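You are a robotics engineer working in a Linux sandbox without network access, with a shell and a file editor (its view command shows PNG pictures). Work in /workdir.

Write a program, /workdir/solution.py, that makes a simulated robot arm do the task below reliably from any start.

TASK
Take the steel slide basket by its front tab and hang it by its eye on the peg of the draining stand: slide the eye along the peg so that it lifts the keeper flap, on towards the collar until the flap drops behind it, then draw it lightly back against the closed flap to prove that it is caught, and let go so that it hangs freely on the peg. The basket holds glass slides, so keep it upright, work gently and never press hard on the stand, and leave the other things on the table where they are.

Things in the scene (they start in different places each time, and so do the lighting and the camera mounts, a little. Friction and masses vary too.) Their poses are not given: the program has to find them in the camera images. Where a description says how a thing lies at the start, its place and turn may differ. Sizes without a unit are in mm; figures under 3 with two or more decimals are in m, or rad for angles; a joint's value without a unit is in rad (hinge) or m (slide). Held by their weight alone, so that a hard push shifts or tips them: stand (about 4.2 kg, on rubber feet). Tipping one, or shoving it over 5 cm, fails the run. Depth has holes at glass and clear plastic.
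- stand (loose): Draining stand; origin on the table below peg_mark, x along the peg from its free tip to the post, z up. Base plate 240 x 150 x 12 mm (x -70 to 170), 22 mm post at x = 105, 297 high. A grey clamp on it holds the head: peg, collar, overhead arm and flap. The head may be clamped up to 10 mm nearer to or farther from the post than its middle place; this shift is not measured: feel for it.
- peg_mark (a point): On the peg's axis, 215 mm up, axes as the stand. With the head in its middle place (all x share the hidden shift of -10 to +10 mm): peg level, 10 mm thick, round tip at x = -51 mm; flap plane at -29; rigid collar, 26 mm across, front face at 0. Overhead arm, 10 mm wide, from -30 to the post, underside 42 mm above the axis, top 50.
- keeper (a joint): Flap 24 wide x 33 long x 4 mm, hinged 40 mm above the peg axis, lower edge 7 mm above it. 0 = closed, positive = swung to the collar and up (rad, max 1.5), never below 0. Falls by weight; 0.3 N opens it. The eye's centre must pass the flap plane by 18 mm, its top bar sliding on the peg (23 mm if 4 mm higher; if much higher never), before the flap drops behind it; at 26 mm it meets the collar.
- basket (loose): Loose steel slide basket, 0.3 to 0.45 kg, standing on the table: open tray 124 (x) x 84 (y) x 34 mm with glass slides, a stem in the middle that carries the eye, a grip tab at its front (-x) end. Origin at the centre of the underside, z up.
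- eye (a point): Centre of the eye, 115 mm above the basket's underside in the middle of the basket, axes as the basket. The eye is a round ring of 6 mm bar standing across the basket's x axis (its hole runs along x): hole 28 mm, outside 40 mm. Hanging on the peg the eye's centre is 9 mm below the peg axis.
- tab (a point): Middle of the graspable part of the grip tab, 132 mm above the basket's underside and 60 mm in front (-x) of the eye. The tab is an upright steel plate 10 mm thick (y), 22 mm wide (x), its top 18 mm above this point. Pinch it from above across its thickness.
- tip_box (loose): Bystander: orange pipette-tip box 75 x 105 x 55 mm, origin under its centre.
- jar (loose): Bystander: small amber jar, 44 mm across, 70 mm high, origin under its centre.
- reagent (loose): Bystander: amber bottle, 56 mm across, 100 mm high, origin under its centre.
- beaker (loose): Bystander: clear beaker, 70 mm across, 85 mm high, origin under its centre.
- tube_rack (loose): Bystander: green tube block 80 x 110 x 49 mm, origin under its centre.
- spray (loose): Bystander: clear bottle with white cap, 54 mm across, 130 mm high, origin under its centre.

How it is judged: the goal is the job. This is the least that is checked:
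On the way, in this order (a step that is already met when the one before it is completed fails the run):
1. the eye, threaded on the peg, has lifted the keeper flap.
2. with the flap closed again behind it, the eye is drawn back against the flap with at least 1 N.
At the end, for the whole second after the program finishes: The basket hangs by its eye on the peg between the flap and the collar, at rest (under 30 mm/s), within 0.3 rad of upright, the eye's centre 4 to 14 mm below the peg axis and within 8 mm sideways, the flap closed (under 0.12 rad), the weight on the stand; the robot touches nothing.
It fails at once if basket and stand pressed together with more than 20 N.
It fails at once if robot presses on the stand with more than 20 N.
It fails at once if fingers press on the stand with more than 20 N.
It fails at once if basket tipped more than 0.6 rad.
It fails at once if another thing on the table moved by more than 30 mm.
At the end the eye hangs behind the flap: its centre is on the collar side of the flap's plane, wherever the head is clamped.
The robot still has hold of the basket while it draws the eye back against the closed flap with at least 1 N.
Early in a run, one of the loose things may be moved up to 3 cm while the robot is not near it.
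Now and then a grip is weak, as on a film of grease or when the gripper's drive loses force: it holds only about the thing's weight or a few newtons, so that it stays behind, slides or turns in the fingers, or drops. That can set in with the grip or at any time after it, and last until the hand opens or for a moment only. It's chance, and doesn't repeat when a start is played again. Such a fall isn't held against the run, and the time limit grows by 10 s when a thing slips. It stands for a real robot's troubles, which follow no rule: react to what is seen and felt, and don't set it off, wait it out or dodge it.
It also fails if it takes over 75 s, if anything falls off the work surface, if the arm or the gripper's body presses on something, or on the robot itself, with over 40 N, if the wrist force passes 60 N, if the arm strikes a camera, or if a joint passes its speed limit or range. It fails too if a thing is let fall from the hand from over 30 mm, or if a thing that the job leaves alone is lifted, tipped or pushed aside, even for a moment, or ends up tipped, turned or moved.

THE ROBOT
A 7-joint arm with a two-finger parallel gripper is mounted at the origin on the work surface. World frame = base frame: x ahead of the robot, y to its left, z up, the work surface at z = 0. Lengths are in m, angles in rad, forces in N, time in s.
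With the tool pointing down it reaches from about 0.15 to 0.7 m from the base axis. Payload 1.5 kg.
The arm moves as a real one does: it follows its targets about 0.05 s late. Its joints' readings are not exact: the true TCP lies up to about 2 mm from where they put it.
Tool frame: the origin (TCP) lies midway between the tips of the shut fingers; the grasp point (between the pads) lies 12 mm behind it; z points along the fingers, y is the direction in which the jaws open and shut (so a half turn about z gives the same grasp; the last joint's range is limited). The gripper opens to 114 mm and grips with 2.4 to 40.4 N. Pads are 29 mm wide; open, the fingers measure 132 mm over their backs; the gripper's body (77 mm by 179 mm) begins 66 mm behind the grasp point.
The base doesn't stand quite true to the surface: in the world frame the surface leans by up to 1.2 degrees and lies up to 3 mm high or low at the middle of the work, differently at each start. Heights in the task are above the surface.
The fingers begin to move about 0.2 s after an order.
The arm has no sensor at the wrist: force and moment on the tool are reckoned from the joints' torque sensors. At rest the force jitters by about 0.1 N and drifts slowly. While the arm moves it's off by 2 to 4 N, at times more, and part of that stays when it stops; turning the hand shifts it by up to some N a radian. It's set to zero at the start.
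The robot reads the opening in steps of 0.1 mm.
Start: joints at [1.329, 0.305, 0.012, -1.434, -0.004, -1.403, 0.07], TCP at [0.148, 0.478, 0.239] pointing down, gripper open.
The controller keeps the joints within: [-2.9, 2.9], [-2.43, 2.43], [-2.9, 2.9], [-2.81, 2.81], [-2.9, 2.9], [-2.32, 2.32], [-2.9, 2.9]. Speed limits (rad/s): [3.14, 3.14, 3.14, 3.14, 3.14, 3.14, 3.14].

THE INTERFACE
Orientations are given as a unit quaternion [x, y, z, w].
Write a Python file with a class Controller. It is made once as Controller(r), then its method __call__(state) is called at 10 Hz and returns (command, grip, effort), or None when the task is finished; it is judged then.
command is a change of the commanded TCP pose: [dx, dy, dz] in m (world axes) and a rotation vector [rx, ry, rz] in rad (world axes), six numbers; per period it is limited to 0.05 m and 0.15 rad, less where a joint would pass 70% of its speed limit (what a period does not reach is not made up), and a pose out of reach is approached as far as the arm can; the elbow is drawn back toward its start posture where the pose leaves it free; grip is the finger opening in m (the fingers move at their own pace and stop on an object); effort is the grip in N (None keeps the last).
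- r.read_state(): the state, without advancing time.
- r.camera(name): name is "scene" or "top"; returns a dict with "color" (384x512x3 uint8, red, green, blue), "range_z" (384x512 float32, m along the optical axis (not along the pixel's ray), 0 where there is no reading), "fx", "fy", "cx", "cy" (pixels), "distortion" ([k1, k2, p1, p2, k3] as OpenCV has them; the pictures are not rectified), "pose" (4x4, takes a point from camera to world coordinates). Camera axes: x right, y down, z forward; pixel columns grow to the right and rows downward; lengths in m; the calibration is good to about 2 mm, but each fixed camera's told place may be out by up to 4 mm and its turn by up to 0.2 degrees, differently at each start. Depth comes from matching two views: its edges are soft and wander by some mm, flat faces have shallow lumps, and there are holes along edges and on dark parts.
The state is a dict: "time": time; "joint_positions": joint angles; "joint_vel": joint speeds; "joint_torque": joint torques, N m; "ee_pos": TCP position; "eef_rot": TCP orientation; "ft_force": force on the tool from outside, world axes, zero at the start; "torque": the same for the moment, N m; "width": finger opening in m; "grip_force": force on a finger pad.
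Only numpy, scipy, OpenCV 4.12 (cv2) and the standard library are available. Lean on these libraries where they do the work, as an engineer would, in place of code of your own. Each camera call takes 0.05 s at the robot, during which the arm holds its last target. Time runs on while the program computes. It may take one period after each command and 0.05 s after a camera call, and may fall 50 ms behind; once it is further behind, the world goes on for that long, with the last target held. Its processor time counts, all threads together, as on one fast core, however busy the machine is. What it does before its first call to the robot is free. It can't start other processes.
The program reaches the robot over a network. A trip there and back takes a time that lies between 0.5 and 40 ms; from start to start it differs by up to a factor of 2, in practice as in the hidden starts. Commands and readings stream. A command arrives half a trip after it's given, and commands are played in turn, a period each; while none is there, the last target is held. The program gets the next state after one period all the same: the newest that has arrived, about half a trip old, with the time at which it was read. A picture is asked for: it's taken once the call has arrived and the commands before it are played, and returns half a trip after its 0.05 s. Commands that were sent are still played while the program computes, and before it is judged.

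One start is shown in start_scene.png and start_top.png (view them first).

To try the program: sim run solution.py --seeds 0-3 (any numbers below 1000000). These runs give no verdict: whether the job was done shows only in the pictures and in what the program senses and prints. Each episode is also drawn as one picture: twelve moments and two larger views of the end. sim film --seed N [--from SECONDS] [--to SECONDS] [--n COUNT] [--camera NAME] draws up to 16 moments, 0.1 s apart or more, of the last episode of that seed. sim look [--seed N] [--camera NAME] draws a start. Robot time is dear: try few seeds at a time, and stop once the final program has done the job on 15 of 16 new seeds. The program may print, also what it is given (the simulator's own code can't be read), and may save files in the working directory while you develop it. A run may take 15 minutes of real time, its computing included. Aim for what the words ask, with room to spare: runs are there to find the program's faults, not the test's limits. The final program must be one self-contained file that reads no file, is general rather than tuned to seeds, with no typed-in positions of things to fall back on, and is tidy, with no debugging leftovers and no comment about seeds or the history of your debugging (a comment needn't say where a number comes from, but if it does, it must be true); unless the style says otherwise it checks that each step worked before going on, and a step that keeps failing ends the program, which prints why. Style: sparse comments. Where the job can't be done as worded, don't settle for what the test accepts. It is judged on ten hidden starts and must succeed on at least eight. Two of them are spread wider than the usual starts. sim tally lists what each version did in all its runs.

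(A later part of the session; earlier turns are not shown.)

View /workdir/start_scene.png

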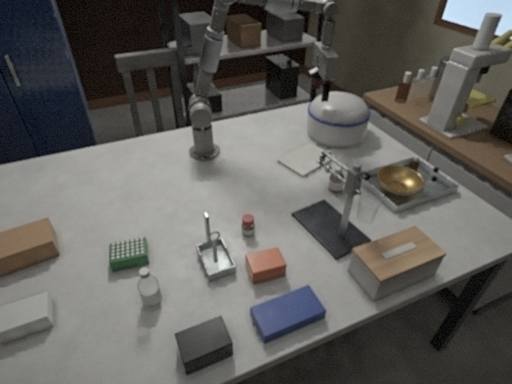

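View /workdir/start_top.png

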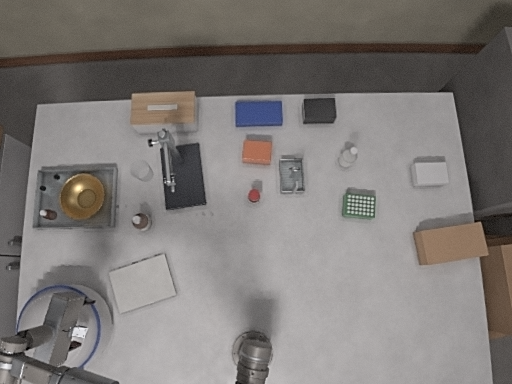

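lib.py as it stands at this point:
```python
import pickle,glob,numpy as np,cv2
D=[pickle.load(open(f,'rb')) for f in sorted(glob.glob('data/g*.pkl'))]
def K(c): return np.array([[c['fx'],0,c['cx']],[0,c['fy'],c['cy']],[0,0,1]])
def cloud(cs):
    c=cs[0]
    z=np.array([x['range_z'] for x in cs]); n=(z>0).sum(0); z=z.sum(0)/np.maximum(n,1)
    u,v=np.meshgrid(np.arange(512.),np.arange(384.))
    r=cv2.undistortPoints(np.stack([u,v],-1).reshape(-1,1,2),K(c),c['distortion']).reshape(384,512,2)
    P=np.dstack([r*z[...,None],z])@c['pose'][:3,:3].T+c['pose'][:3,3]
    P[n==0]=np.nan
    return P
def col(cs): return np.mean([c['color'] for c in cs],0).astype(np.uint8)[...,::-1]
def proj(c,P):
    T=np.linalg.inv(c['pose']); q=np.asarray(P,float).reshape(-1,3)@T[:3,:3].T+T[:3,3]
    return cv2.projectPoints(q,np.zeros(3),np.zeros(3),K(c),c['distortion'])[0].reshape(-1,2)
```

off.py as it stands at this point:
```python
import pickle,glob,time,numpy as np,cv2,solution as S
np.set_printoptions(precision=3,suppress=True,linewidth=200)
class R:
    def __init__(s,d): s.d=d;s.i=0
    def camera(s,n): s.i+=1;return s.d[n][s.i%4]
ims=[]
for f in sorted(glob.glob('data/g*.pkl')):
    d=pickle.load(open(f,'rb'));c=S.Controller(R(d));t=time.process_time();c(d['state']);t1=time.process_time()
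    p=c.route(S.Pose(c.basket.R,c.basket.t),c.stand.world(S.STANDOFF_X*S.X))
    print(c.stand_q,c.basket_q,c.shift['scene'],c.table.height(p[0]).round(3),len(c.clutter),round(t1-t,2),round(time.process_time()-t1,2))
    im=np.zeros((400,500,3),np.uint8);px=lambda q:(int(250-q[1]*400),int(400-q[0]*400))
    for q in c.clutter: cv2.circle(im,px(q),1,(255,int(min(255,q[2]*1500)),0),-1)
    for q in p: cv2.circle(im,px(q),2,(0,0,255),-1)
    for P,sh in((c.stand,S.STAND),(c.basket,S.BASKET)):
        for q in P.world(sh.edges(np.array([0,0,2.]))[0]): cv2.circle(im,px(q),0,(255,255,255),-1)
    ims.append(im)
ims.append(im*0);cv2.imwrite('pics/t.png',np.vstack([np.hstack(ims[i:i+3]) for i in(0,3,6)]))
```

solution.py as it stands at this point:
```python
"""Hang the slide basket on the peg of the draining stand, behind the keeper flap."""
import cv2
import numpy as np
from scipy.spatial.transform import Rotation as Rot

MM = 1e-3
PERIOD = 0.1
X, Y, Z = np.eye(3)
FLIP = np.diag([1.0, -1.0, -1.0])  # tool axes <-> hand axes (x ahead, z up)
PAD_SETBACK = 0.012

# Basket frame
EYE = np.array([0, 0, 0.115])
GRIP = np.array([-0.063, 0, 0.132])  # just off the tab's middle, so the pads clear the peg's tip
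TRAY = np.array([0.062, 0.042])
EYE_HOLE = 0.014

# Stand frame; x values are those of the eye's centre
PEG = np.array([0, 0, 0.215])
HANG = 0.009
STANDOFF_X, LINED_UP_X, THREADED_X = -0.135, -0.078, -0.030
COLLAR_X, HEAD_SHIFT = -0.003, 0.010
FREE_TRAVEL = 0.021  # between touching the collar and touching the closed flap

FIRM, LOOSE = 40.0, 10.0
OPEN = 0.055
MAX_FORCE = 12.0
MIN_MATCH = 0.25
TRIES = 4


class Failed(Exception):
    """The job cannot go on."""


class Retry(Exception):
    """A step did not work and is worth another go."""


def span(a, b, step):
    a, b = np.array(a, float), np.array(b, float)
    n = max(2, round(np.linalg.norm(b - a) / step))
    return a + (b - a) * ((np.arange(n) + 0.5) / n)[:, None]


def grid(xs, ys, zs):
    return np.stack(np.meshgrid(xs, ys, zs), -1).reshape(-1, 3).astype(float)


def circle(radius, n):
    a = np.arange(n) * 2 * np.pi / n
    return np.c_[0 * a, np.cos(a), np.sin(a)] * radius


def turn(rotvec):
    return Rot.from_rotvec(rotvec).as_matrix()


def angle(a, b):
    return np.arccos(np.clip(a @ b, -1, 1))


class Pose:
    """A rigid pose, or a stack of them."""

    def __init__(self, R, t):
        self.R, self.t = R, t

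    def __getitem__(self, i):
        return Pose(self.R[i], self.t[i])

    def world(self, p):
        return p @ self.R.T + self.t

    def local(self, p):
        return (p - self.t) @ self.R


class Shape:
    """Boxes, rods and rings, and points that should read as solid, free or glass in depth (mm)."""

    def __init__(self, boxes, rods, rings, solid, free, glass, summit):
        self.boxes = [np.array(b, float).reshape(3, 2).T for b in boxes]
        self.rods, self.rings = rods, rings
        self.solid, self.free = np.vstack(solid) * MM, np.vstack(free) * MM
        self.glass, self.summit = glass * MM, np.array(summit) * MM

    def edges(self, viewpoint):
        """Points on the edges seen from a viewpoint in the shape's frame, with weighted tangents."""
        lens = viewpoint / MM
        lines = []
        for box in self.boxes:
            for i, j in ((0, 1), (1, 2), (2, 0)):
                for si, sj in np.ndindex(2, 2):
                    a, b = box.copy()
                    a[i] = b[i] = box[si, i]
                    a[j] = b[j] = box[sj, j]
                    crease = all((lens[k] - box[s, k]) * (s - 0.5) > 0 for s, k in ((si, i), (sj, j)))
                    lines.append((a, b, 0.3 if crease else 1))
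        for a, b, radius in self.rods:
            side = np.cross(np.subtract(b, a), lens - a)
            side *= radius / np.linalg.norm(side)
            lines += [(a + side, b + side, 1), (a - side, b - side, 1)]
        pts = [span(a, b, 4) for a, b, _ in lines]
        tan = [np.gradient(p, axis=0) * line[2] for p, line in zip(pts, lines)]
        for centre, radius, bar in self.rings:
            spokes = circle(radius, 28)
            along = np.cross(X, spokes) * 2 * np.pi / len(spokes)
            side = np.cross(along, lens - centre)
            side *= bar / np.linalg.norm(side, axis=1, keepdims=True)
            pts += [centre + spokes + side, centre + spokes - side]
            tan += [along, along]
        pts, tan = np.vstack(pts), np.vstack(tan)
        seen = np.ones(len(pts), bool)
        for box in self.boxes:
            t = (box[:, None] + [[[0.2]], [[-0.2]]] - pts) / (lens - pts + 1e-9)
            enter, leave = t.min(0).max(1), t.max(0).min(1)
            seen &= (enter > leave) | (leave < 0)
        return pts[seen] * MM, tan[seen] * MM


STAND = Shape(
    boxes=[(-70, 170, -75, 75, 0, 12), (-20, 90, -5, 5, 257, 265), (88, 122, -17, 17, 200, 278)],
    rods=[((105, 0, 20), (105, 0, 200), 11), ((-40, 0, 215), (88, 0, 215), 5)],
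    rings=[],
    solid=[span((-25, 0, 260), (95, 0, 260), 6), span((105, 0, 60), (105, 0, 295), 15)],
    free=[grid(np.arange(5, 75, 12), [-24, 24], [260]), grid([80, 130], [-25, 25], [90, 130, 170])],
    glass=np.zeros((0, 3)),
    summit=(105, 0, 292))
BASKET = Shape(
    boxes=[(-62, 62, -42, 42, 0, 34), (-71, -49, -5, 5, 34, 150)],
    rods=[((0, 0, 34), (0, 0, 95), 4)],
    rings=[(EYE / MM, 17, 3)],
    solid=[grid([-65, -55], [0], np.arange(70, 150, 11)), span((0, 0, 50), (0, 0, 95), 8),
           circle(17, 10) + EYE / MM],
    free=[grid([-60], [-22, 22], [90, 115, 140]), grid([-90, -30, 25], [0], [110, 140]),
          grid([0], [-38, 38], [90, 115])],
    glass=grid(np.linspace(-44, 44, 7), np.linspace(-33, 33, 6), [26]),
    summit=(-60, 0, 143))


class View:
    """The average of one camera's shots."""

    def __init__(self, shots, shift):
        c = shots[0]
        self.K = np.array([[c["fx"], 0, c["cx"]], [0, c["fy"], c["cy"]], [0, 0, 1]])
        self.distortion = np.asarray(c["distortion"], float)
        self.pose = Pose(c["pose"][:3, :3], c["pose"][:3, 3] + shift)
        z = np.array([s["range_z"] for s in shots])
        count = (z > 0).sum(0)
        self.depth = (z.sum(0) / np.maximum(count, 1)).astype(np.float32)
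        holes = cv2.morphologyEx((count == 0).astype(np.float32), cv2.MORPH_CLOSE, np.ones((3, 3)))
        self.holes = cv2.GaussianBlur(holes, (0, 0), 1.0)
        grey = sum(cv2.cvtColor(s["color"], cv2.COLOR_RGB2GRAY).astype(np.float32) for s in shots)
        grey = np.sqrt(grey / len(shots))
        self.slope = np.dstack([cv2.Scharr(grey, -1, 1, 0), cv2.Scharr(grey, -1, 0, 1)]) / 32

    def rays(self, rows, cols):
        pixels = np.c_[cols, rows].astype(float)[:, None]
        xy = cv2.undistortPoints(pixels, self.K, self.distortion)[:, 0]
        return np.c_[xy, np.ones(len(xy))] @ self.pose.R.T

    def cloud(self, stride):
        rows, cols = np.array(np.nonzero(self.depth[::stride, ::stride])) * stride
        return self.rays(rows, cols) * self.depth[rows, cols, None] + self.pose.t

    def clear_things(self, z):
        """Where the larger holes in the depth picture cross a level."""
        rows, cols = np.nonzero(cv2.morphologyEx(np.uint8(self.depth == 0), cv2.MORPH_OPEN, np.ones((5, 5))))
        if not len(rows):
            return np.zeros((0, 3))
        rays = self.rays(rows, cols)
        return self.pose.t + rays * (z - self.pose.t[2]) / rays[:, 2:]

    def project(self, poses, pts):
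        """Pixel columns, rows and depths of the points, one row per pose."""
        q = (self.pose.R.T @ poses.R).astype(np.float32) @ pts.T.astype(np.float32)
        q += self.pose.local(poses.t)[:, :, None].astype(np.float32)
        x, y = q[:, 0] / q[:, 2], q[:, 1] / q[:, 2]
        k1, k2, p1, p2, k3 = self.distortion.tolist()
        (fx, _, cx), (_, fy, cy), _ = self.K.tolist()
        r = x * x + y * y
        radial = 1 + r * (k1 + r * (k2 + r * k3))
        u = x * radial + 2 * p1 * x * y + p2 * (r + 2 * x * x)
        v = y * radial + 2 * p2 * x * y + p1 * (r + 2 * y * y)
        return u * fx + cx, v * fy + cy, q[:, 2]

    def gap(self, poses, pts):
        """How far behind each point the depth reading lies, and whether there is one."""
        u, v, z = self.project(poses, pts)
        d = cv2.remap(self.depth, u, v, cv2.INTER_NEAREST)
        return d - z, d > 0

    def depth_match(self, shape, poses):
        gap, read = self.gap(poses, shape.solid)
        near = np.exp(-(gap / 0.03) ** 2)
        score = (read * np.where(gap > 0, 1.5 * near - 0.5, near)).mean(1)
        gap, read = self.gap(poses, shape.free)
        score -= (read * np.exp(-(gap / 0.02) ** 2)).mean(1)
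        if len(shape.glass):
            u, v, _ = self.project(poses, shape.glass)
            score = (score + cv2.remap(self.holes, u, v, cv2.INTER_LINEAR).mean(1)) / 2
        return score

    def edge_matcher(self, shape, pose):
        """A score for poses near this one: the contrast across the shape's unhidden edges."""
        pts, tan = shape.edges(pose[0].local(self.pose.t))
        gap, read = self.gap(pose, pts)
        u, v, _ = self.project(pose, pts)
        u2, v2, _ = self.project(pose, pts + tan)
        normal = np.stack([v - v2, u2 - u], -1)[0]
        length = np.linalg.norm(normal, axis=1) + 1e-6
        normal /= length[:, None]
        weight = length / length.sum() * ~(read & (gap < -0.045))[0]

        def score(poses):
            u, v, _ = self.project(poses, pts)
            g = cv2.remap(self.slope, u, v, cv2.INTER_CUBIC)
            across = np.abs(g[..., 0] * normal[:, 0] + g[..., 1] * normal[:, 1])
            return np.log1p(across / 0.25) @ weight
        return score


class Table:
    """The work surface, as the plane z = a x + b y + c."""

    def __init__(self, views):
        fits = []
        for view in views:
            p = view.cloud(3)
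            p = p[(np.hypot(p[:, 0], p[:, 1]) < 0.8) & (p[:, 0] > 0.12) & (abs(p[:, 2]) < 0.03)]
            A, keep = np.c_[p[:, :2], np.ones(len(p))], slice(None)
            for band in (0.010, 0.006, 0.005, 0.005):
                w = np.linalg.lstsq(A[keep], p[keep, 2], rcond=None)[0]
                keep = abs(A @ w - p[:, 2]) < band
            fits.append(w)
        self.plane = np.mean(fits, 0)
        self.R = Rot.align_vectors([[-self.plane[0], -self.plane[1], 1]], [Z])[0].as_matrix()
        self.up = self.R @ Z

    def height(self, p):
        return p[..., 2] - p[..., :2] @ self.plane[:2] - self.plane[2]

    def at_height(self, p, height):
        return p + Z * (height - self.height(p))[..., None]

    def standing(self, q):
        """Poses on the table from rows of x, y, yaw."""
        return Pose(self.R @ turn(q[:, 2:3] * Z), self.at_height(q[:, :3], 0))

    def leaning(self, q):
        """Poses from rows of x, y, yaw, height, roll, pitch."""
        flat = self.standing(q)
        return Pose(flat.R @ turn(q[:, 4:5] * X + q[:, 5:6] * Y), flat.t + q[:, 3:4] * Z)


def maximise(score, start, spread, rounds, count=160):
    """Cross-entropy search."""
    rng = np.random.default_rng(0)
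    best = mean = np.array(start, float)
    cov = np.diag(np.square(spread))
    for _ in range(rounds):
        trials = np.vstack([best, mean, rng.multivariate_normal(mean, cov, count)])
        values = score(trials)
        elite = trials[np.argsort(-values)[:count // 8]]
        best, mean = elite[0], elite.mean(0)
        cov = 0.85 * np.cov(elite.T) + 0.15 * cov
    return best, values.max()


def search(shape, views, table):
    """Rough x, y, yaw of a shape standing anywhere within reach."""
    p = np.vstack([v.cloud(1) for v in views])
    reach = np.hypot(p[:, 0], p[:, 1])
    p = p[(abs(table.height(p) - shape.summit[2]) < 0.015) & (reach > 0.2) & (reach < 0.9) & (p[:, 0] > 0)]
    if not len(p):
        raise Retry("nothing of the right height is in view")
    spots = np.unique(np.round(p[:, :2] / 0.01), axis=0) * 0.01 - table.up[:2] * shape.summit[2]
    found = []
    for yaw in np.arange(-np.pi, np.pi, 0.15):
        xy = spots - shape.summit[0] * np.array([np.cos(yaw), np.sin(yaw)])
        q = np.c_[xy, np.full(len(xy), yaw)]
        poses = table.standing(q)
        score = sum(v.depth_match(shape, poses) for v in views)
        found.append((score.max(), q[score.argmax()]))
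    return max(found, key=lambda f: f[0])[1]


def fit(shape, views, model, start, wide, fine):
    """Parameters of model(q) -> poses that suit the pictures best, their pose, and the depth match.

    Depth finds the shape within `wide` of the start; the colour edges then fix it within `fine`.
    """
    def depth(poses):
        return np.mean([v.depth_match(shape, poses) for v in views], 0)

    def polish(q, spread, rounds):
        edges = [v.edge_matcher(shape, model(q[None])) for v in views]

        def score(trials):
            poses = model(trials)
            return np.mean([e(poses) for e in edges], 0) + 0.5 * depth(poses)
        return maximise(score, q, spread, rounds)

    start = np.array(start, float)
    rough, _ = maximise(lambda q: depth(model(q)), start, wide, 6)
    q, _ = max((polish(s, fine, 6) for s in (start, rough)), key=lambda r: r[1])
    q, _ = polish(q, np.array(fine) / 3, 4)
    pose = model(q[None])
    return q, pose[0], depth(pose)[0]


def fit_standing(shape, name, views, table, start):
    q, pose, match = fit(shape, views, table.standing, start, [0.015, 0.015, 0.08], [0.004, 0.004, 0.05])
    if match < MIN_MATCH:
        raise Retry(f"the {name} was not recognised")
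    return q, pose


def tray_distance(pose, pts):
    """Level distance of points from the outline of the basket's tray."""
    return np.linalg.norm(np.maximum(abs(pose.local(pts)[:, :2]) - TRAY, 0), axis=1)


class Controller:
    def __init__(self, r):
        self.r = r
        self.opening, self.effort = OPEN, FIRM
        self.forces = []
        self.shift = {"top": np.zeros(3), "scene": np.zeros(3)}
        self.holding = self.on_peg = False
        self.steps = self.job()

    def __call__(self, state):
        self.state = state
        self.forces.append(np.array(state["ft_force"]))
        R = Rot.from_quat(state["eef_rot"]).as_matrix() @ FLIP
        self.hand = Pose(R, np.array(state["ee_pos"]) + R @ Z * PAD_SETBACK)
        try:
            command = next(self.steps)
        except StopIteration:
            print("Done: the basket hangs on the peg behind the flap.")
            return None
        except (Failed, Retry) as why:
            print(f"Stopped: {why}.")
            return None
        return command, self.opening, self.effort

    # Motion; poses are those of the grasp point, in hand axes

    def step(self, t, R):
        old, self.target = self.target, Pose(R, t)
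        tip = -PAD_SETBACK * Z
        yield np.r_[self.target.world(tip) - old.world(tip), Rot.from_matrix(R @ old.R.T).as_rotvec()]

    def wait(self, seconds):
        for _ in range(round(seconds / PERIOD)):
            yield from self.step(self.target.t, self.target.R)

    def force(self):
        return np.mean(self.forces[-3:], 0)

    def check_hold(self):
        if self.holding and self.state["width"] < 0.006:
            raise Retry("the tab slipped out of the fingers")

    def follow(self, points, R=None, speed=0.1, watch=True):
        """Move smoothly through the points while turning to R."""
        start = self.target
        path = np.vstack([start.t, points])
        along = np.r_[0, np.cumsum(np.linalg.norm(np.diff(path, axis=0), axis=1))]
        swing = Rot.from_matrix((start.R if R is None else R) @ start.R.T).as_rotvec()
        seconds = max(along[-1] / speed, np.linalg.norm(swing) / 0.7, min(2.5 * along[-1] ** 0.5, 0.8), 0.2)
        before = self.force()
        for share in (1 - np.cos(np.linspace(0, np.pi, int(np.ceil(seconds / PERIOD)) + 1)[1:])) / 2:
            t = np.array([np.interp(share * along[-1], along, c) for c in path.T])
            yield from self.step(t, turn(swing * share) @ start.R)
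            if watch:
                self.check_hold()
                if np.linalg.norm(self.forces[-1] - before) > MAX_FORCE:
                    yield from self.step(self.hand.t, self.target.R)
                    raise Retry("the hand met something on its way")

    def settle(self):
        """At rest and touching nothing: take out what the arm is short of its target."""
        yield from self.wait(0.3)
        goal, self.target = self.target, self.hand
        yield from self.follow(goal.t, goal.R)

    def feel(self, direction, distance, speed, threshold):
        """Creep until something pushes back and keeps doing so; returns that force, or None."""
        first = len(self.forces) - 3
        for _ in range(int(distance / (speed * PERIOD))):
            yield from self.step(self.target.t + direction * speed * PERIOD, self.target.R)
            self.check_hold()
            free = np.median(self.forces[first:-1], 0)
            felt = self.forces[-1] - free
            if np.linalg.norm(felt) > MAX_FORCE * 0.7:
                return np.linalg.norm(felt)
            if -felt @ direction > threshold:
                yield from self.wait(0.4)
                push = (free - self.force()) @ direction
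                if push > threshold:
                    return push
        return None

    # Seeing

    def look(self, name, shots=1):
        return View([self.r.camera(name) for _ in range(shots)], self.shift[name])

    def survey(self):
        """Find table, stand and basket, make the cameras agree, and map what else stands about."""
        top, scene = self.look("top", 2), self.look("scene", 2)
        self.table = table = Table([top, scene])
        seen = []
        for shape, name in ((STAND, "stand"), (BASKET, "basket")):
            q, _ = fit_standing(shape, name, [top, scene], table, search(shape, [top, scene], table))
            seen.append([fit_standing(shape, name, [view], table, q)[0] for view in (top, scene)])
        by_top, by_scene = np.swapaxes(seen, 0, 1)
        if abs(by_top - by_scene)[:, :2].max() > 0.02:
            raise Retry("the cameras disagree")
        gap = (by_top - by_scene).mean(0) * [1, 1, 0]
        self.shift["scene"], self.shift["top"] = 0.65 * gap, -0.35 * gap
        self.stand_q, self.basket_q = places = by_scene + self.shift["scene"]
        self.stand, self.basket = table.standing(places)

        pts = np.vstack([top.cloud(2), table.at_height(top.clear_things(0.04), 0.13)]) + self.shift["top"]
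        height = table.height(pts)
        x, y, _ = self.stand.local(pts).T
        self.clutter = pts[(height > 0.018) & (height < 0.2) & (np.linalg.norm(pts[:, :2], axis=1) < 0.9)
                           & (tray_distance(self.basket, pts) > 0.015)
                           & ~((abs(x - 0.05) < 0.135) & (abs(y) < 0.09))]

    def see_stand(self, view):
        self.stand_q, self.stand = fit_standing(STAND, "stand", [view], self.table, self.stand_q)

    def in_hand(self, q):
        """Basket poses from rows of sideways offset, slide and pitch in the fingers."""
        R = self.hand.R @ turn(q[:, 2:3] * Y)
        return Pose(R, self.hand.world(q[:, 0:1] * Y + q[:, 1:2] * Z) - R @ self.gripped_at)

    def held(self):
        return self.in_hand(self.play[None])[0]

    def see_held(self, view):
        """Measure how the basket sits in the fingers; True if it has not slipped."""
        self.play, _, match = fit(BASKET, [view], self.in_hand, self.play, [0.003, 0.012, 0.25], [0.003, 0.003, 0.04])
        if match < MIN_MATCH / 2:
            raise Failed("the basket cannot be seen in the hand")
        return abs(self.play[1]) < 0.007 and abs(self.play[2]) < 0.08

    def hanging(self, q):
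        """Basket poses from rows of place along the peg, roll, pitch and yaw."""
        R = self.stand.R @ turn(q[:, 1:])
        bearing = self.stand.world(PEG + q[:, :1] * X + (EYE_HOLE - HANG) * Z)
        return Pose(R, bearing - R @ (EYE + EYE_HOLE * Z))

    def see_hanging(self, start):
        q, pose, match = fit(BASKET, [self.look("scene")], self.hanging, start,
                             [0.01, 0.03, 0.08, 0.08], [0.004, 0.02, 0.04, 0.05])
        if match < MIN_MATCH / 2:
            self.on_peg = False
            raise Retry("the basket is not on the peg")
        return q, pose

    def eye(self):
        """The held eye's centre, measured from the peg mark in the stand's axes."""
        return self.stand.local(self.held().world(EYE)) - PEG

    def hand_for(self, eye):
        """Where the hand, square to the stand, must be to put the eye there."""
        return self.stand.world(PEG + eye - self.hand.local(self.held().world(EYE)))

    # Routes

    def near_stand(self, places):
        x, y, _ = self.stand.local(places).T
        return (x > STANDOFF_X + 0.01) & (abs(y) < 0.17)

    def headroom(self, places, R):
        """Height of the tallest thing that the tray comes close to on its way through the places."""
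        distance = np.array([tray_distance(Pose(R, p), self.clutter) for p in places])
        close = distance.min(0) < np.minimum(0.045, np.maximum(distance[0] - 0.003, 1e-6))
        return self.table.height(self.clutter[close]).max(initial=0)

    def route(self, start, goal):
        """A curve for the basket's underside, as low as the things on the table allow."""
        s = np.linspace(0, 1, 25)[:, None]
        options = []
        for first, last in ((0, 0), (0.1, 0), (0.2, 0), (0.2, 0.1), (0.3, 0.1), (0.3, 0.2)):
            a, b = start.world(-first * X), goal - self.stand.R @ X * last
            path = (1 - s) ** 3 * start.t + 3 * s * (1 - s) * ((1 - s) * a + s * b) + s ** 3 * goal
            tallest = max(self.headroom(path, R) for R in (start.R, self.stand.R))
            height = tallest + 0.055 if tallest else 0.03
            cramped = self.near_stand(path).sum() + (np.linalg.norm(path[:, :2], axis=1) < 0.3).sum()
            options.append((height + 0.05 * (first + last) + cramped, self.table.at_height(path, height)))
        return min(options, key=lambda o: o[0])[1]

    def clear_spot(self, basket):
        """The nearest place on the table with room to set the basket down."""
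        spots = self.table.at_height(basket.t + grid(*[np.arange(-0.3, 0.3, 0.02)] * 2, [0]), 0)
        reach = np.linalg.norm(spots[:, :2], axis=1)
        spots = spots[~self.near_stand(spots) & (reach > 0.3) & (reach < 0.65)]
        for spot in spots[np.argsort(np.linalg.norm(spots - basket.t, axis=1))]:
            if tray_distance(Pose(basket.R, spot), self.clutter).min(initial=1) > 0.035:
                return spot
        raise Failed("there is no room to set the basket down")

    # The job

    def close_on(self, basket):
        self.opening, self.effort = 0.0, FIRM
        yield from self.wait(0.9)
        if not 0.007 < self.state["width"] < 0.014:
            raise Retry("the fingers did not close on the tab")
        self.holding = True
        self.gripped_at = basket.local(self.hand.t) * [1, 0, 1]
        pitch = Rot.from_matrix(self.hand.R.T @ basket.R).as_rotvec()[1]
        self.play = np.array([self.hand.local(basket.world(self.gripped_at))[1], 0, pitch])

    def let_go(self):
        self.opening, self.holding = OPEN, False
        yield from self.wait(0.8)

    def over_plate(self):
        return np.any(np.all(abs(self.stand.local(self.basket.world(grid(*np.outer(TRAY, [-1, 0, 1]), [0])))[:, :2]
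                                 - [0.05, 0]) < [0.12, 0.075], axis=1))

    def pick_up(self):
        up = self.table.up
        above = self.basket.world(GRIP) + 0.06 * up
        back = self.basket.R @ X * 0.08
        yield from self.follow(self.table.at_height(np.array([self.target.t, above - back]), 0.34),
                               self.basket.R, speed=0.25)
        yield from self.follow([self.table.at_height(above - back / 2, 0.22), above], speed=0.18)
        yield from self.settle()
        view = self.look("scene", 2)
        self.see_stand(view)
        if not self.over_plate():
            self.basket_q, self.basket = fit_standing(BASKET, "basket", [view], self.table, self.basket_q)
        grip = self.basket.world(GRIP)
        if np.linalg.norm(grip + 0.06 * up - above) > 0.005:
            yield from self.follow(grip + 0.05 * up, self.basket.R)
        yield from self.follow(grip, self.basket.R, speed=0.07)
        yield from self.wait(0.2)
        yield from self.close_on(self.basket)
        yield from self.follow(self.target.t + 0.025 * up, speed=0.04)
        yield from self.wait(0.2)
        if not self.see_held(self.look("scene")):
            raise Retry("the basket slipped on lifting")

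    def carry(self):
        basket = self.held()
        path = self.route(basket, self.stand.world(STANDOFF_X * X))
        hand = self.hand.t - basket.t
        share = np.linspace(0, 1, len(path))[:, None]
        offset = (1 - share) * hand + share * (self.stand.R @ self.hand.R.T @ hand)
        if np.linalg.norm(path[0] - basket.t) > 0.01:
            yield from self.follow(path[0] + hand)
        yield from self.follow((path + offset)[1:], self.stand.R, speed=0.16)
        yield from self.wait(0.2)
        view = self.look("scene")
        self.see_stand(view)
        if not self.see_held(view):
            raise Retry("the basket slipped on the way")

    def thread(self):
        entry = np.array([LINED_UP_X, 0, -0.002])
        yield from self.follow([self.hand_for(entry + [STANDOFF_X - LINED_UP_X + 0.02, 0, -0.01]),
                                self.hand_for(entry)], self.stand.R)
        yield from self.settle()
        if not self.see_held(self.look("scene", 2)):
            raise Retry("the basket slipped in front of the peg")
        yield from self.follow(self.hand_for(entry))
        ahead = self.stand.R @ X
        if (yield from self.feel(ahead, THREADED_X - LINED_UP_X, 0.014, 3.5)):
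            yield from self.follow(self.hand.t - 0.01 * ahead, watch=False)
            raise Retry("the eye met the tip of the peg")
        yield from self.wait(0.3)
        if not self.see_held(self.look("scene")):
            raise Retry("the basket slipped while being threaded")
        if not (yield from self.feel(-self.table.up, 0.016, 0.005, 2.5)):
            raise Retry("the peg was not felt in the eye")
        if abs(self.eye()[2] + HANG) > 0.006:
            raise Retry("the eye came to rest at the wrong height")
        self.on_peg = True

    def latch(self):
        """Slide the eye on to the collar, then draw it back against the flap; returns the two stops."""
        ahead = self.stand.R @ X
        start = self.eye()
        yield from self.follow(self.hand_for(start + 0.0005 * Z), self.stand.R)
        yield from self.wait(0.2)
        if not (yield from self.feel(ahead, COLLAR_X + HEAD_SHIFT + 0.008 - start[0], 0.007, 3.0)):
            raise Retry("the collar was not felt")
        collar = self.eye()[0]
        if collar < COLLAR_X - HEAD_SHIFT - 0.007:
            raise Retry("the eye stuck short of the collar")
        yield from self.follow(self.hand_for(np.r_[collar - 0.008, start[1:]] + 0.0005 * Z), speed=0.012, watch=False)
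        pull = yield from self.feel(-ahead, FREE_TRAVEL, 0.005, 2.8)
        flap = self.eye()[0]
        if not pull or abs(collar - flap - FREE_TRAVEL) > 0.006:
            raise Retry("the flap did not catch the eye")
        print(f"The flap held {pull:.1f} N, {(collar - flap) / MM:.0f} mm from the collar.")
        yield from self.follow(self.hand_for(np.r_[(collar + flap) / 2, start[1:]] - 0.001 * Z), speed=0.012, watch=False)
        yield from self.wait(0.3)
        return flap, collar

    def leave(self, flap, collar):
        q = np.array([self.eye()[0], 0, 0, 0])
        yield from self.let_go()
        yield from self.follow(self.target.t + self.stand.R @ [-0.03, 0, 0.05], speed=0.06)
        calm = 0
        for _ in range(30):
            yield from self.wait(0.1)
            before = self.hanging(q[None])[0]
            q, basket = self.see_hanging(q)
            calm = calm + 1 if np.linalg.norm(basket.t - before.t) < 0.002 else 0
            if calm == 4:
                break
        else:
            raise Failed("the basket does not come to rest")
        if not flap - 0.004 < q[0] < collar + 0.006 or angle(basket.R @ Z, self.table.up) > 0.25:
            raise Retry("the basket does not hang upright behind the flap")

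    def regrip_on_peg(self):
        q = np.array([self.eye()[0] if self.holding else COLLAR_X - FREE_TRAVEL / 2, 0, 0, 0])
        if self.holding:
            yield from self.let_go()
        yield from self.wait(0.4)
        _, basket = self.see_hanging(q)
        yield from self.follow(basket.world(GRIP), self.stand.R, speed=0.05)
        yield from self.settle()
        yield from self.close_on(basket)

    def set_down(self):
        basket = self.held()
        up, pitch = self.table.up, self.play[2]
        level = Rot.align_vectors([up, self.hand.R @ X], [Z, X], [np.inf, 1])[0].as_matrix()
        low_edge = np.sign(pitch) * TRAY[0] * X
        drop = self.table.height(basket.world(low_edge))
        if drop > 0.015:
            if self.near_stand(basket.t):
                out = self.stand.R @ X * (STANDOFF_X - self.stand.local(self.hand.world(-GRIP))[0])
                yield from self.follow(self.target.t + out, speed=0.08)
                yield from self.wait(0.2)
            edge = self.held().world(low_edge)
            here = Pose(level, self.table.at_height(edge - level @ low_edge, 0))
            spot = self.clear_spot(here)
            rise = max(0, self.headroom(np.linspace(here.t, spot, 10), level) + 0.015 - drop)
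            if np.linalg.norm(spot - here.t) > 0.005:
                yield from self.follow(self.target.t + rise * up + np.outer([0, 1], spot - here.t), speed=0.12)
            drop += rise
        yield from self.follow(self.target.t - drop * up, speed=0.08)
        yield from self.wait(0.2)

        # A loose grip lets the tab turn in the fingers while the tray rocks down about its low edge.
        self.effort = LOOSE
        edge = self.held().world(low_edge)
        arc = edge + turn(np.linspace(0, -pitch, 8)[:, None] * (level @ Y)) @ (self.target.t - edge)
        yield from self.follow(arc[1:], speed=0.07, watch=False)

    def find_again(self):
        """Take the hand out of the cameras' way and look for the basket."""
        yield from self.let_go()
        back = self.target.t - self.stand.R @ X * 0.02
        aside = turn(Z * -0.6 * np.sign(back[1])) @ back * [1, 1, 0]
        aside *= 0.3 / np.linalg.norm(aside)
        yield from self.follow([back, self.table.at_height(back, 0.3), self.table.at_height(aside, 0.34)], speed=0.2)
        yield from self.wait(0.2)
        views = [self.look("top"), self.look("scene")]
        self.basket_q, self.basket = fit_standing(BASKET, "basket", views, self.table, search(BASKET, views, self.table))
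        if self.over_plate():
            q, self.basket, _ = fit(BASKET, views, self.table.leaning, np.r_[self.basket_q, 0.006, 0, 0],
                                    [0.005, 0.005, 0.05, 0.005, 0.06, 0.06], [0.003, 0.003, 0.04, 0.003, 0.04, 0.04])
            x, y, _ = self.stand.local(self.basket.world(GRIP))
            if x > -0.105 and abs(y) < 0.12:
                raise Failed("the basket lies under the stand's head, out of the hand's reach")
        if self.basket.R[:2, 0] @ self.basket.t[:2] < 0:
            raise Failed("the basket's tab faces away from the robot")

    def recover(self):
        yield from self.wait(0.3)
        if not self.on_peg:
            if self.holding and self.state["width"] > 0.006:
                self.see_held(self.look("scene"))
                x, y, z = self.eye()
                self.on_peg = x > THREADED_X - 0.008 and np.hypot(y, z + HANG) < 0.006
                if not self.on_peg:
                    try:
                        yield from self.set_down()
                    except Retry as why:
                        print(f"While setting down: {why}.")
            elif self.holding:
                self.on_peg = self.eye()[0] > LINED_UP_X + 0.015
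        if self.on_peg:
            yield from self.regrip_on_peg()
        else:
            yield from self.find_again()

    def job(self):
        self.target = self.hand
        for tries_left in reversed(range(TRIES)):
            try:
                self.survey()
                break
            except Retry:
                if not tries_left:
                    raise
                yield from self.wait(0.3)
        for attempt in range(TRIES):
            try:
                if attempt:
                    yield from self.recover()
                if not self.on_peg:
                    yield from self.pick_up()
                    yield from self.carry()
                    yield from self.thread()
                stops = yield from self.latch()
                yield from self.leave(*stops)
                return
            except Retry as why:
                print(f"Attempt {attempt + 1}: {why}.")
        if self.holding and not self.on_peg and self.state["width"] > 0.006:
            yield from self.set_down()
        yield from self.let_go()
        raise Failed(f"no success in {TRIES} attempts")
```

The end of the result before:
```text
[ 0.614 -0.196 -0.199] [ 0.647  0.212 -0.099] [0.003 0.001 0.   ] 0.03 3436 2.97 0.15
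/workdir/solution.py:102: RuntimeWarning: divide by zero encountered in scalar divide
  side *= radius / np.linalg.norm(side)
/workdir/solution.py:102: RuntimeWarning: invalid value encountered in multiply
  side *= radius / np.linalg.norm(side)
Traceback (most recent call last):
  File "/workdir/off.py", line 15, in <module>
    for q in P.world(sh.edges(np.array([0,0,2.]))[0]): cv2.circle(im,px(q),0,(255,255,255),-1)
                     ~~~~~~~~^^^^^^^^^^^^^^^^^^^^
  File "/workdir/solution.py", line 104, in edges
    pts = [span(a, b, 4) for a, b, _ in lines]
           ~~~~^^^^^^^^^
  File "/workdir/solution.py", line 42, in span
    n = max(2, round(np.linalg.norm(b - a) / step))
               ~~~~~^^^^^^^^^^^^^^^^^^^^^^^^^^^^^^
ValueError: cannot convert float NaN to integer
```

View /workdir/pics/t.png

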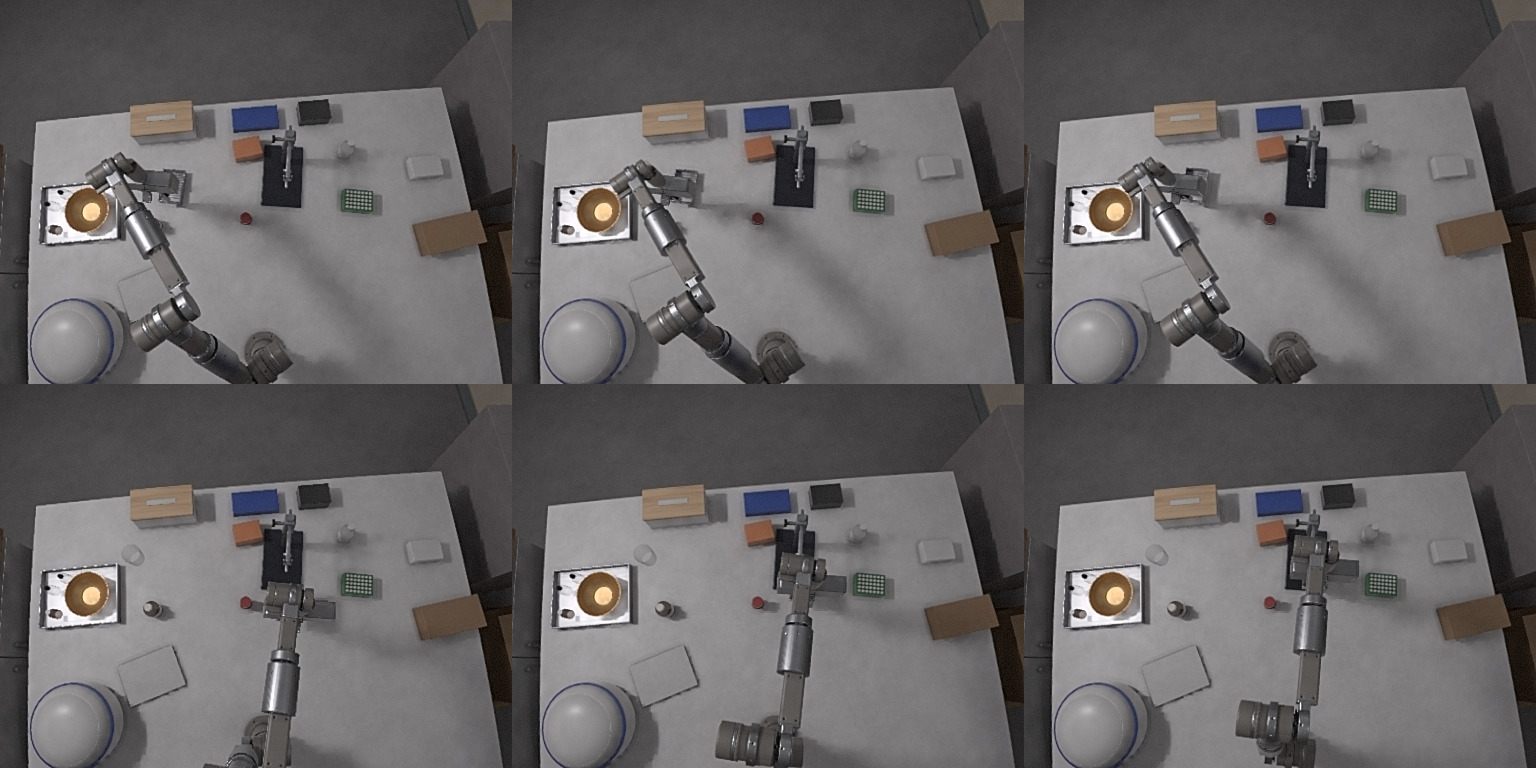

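```bash
cd /workdir; sed -i 's/np.array(\[0,0,2.\])/np.array([.01,.01,2.])/' off.py; OMP_NUM_THREADS=1 python3 off.py
```

View /workdir/pics/t.png

```text
[ 0.614 -0.196 -0.199] [ 0.647  0.212 -0.099] [0.003 0.001 0.   ] 0.03 3436 2.36 0.12
[ 0.59  -0.149 -0.157] [ 0.62   0.286 -0.212] [ 0.004 -0.     0.   ] 0.185 3495 2.61 0.12
[0.525 0.168 0.014] [ 0.627 -0.15  -0.262] [-0.    -0.002 -0.   ] 0.132 3872 3.0 0.15
[0.56  0.125 0.17 ] [ 0.6   -0.244 -0.145] [-0.004  0.005  0.   ] 0.03 3816 3.07 0.15
[ 0.601  0.277 -0.181] [ 0.567 -0.252 -0.389] [-0.001 -0.002 -0.   ] 0.185 3314 2.9 0.11
[ 0.532  0.243 -0.095] [ 0.596 -0.239 -0.286] [-0.     0.001 -0.   ] 0.075 3370 2.44 0.1
[ 0.485  0.195 -0.138] [ 0.536 -0.205  0.288] [-0.004 -0.001  0.   ] 0.127 3457 1.62 0.08
[ 0.494 -0.148 -0.045] [ 0.566  0.254 -0.009] [-0.004  0.001  0.   ] 0.129 3943 1.74 0.13
```

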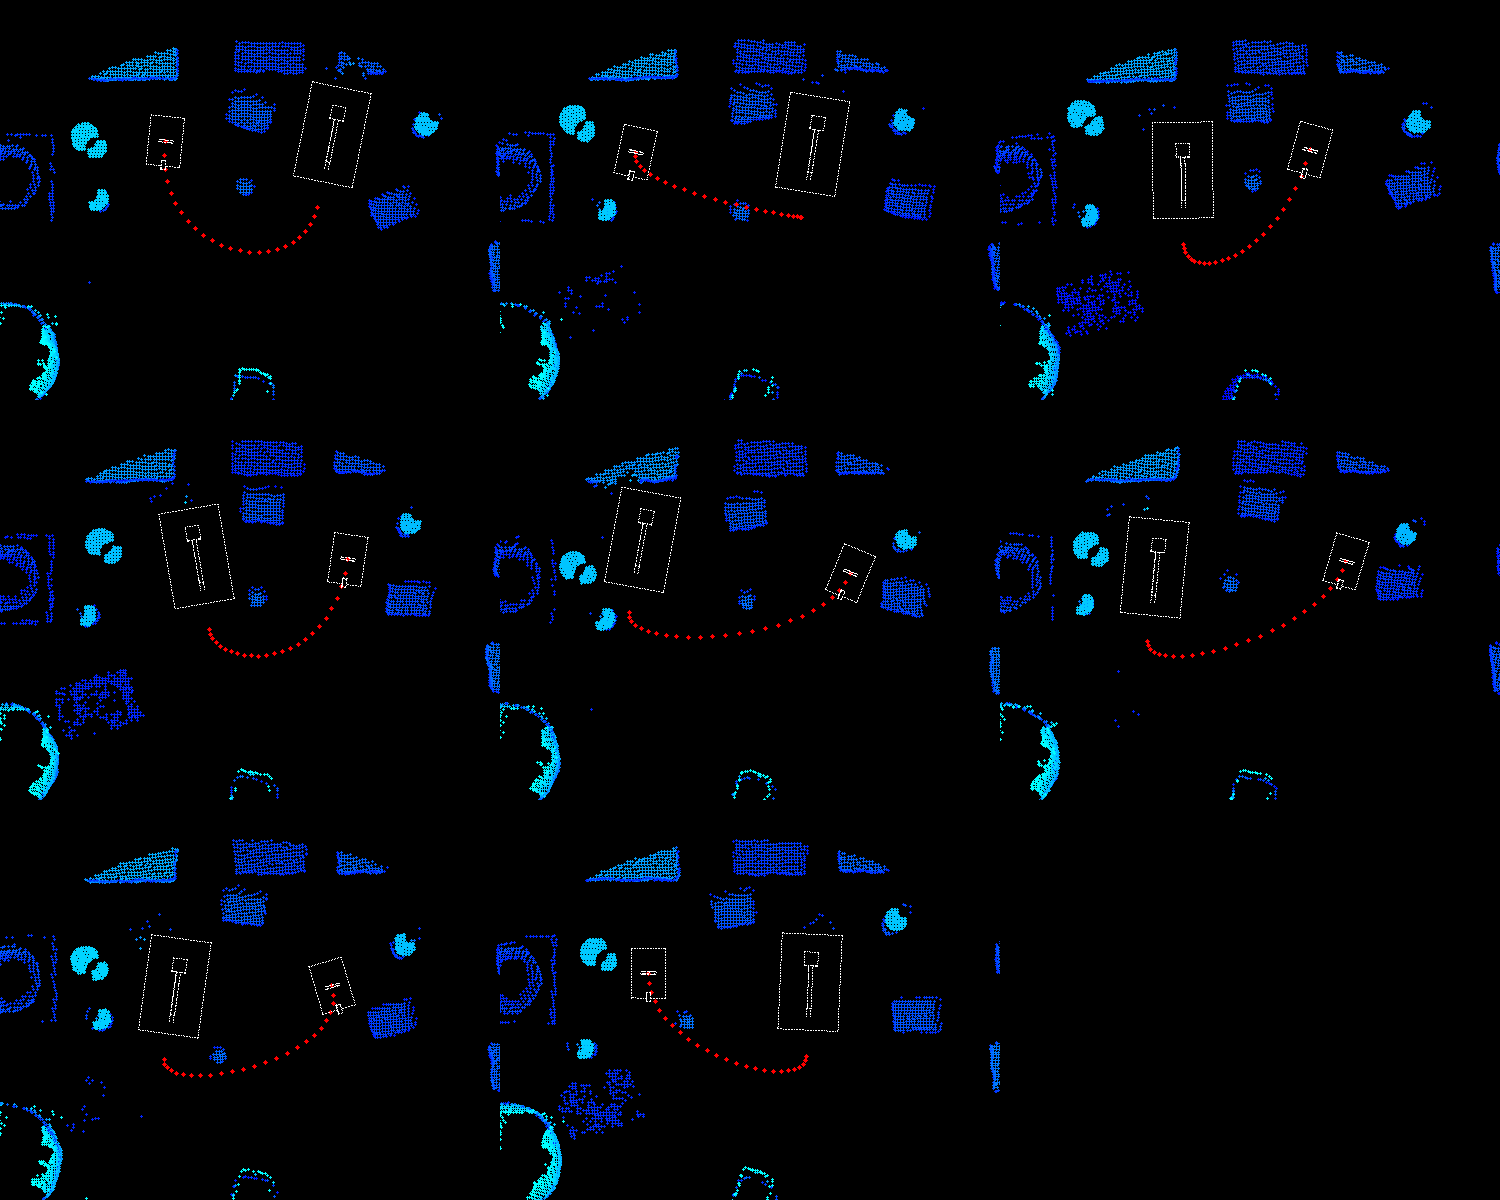

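```bash
cd /workdir; python3 - <<'E'
s=open('solution.py').read()
a=s.index("    def headroom(");b=s.index("    def route(")
s=s[:a]+'''    def safe_height(self, places, first, last):
        """How high the tray must be to pass through the places while turning from first to last."""
        swing = Rot.from_matrix(last @ first.T).as_rotvec() * np.linspace(0, 1, len(places))[:, None]
        distance = np.array([tray_distance(Pose(R, p), self.clutter) for R, p in zip(turn(swing) @ first, places)])
        least = distance.min(0)
        # Near misses count, as a thing may have been moved since it was mapped.
        close = (least < 0.045) & (least < distance[0] - 0.003) | (least == 0)
        needed = self.table.height(self.clutter) + np.where(least < 0.015, 0.05, 0.012)
        return needed[close].max(initial=0)

'''+s[b:]
s=s.replace('''            tallest = max(self.headroom(path, R) for R in (start.R, self.stand.R))
            height = tallest + 0.055 if tallest else 0.03
''','''            height = max(0.03, self.safe_height(path, start.R, self.stand.R))
''').replace("self.headroom(np.linspace(here.t, spot, 10), level) + 0.015 - drop","self.safe_height(np.linspace(here.t, spot, 10), level, level) - drop")
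s=s.replace("(height > 0.018)","(height > 0.022)")
s=s.replace('''        share = np.linspace(0, 1, len(path))[:, None]
''','''        share = np.linspace(0, 1, len(path))[:, None]
''')
s=s.replace('''            path = (1 - s) ** 3 * start.t + 3 * s * (1 - s) * ((1 - s) * a + s * b) + s ** 3 * goal
''','''            curve = (1 - s) ** 3 * start.t + 3 * s * (1 - s) * ((1 - s) * a + s * b) + s ** 3 * goal
            path = walk(curve, s[:, 0])
''')
s=s.replace('''        along = np.r_[0, np.cumsum(np.linalg.norm(np.diff(path, axis=0), axis=1))]
        swing''','''        length = np.linalg.norm(np.diff(path, axis=0), axis=1).sum()
        swing''').replace("max(along[-1] / speed,","max(length / speed,").replace("2.5 * along[-1] ** 0.5","2.5 * length ** 0.5")
s=s.replace('''            t = np.array([np.interp(share * along[-1], along, c) for c in path.T])
            yield from self.step(t, turn''','''            yield from self.step(walk(path, share), turn''')
s=s.replace('''def turn(rotvec):''','''def walk(path, share):
    """The points at shares of a polyline's length."""
    along = np.r_[0, np.cumsum(np.linalg.norm(np.diff(path, axis=0), axis=1))]
    return np.array([np.interp(share * along[-1], along, c) for c in path.T]).T


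def turn(rotvec):''')
open('solution.py','w').write(s)
E
OMP_NUM_THREADS=1 python3 off.py
cat > show.py <<'E'
import pickle,glob,sys,os,numpy as np
np.set_printoptions(precision=2,suppress=True,linewidth=200,floatmode='fixed',sign=' ')
fs=sorted(glob.glob('runs/*.pkl'),key=os.path.getmtime)
d=pickle.load(open(fs[int(sys.argv[1])],'rb'))
for f in d['fits']: print('%.1f'%f[7],'S' if f[0] else 'B',f[1],(f[2]*1e3).round(1),round(float(f[3]),2))
if len(sys.argv)>2:
  t0,t1,k=map(float,sys.argv[2:5])
  for l in [l for l in d['log'] if t0<=l['time']<=t1][::int(k)]:
    R=l['Rs'];print('%.1f'%l['time'],l['tag'],(l['eye']*1e3).round(1),((l['cmd']-l['hand'])@R*1e3).round(1),l['ft_force']@R,'%.2f %.1f %.0f'%((l['torque']@R)[1],l['width']*1e3,l['grip_force']))
E
cat solution.py wrap.py > dev.py; sim run dev.py --seeds 2; python3 show.py -1 12 80 2 | tr -s ' '
```

```text
[ 0.614 -0.196 -0.199] [ 0.647  0.212 -0.099] [0.003 0.001 0.   ] 0.03 3297 2.43 0.06
[ 0.59  -0.149 -0.157] [ 0.62   0.286 -0.212] [ 0.004 -0.     0.   ] 0.142 3292 2.62 0.08
[0.525 0.168 0.014] [ 0.627 -0.15  -0.262] [-0.    -0.002 -0.   ] 0.089 3457 2.71 0.06
[0.56  0.125 0.17 ] [ 0.6   -0.244 -0.145] [-0.004  0.005  0.   ] 0.03 3374 2.61 0.06
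[ 0.601  0.277 -0.181] [ 0.567 -0.252 -0.389] [-0.001 -0.002 -0.   ] 0.18 3192 2.74 0.06
[ 0.532  0.243 -0.095] [ 0.596 -0.239 -0.286] [-0.     0.001 -0.   ] 0.03 3232 2.85 0.06
[ 0.485  0.195 -0.138] [ 0.536 -0.205  0.288] [-0.004 -0.001  0.   ] 0.122 3295 2.58 0.07
[ 0.494 -0.148 -0.045] [ 0.566  0.254 -0.009] [-0.004  0.001  0.   ] 0.124 3574 2.38 0.07
seed 2: stopped at 75.00 s: out of time (75.0 s, 1.11 s of it while the program computed)
  peaks (forces smoothed over 0.04 s; joint_speed as a share of its limit): {'wrist_N': 54.12, 'joint_speed': 0.57}
  printed:
    Attempt 1: the basket slipped while being threaded.
    While setting down: the hand met something on its way.
    Attempt 2: the basket slipped while being threaded.
    While setting down: the hand met something on its way.
    Attempt 3: the basket slipped while being threaded.
    While setting down: the hand met something on its way.
seed 2 drawn, picture: /workdir/pics/film_10_2.png
1 run
Traceback (most recent call last):
  File "/workdir/show.py", line 4, in <module>
    d=pickle.load(open(fs[int(sys.argv[1])],'rb'))
                       ~~^^^^^^^^^^^^^^^^^^
IndexError: list index out of range
```

View /workdir/pics/film_10_2.png

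```bash
cd /workdir; sim film --seed 2 --from 14 --to 26 --n 16; cat > v7.py <<'E'
import pickle,numpy as np,cv2,solution as S
from lib import col
np.set_printoptions(precision=4,suppress=True,linewidth=200)
log,pics=pickle.load(open('data/rec.pk','rb'))
class R:
    def camera(s,n): s.i+=1;return s.d[n][s.i%2]
    i=0
r=R();r.d=pics[1];c=S.Controller(r);r.d=pics[0];c(pics[0]['state']);
def seth(p):
    st=p['state'];Rm=S.Rot.from_quat(st['eef_rot']).as_matrix()@S.FLIP;c.hand=S.Pose(Rm,st['ee_pos']+Rm@S.Z*.012);r.d=p
seth(pics[2]);c.gripped_at=c.basket.local(c.hand.t)*[1,0,1];c.play=np.zeros(3);print(c.gripped_at)
for p in pics[2:9]:
    seth(p);v=c.look('scene');c.see_stand(v);ok=c.see_held(v);print(p['tag'],ok,c.play,c.eye(),v.depth_match(S.BASKET,c.in_hand(c.play[None])))
E
python3 v7.py
```

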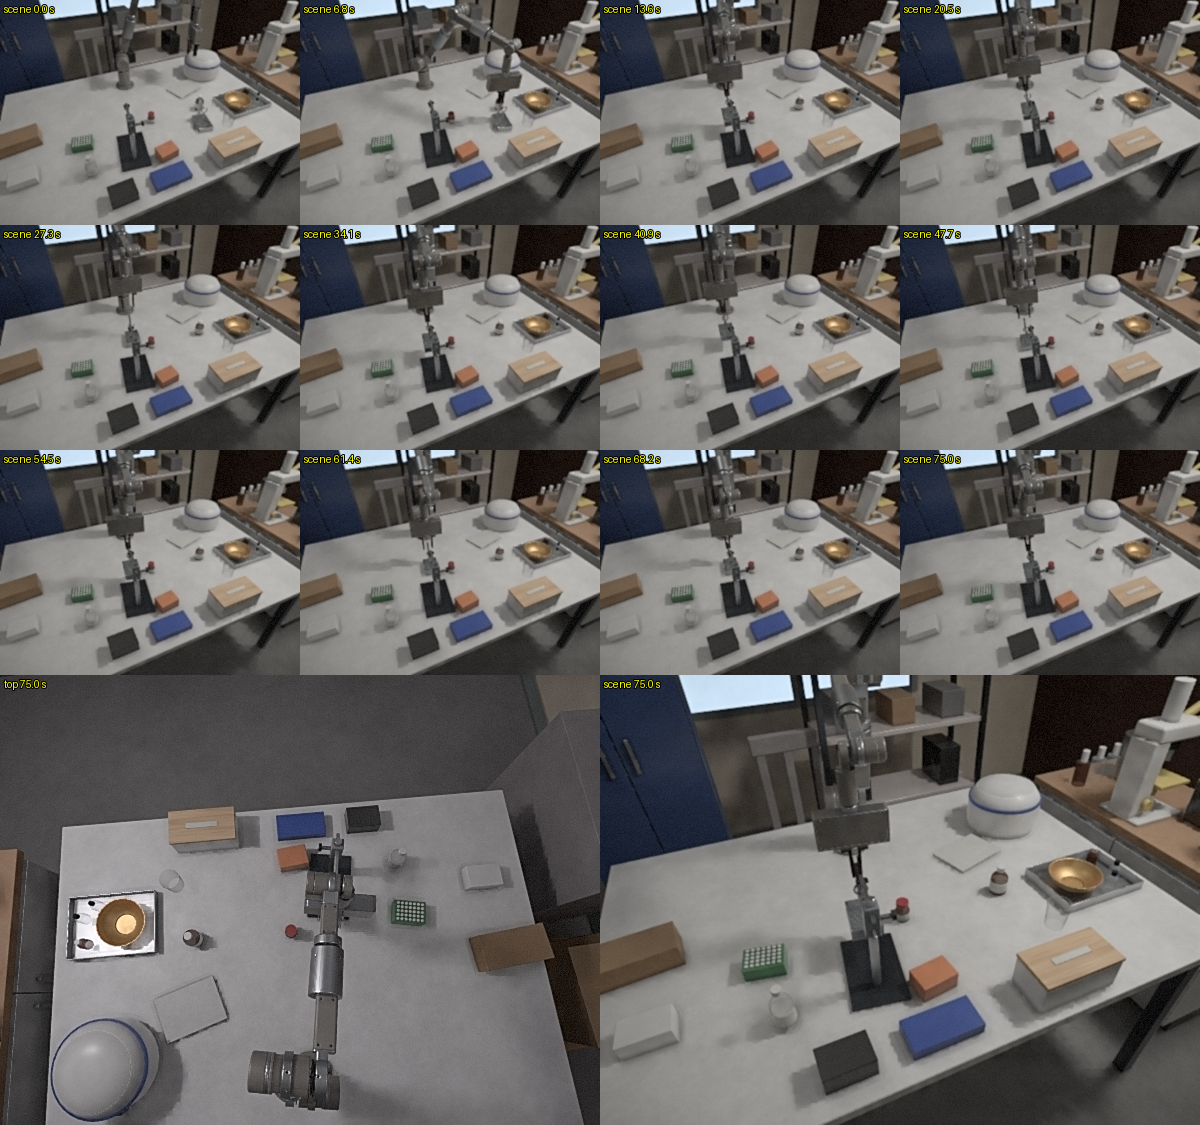

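```text
picture: /workdir/pics/part_1_2.png
[-0.0599 -0.      0.1318]
gripped True [ 0.0027 -0.0013 -0.0081] [-0.0274  0.4115 -0.101 ] [0.6137]
lifted True [ 0.0026 -0.0011 -0.0098] [-0.0253  0.4112 -0.0798] [0.6666]
far True [ 0.0021 -0.0009 -0.0009] [-0.1339 -0.023   0.0196] [0.5127]
pre True [ 0.002  -0.0002  0.0073] [-0.0649 -0.0228 -0.0008] [0.5939]
in True [ 0.002  -0.0014  0.0016] [-0.019  -0.0235 -0.0012] [0.5183]
collar True [ 0.0025 -0.0009 -0.0065] [ 0.001  -0.0222 -0.0127] [0.502]
back True [ 0.0019 -0.0005 -0.0005] [-0.0055 -0.0218 -0.012 ] [0.4994]
```

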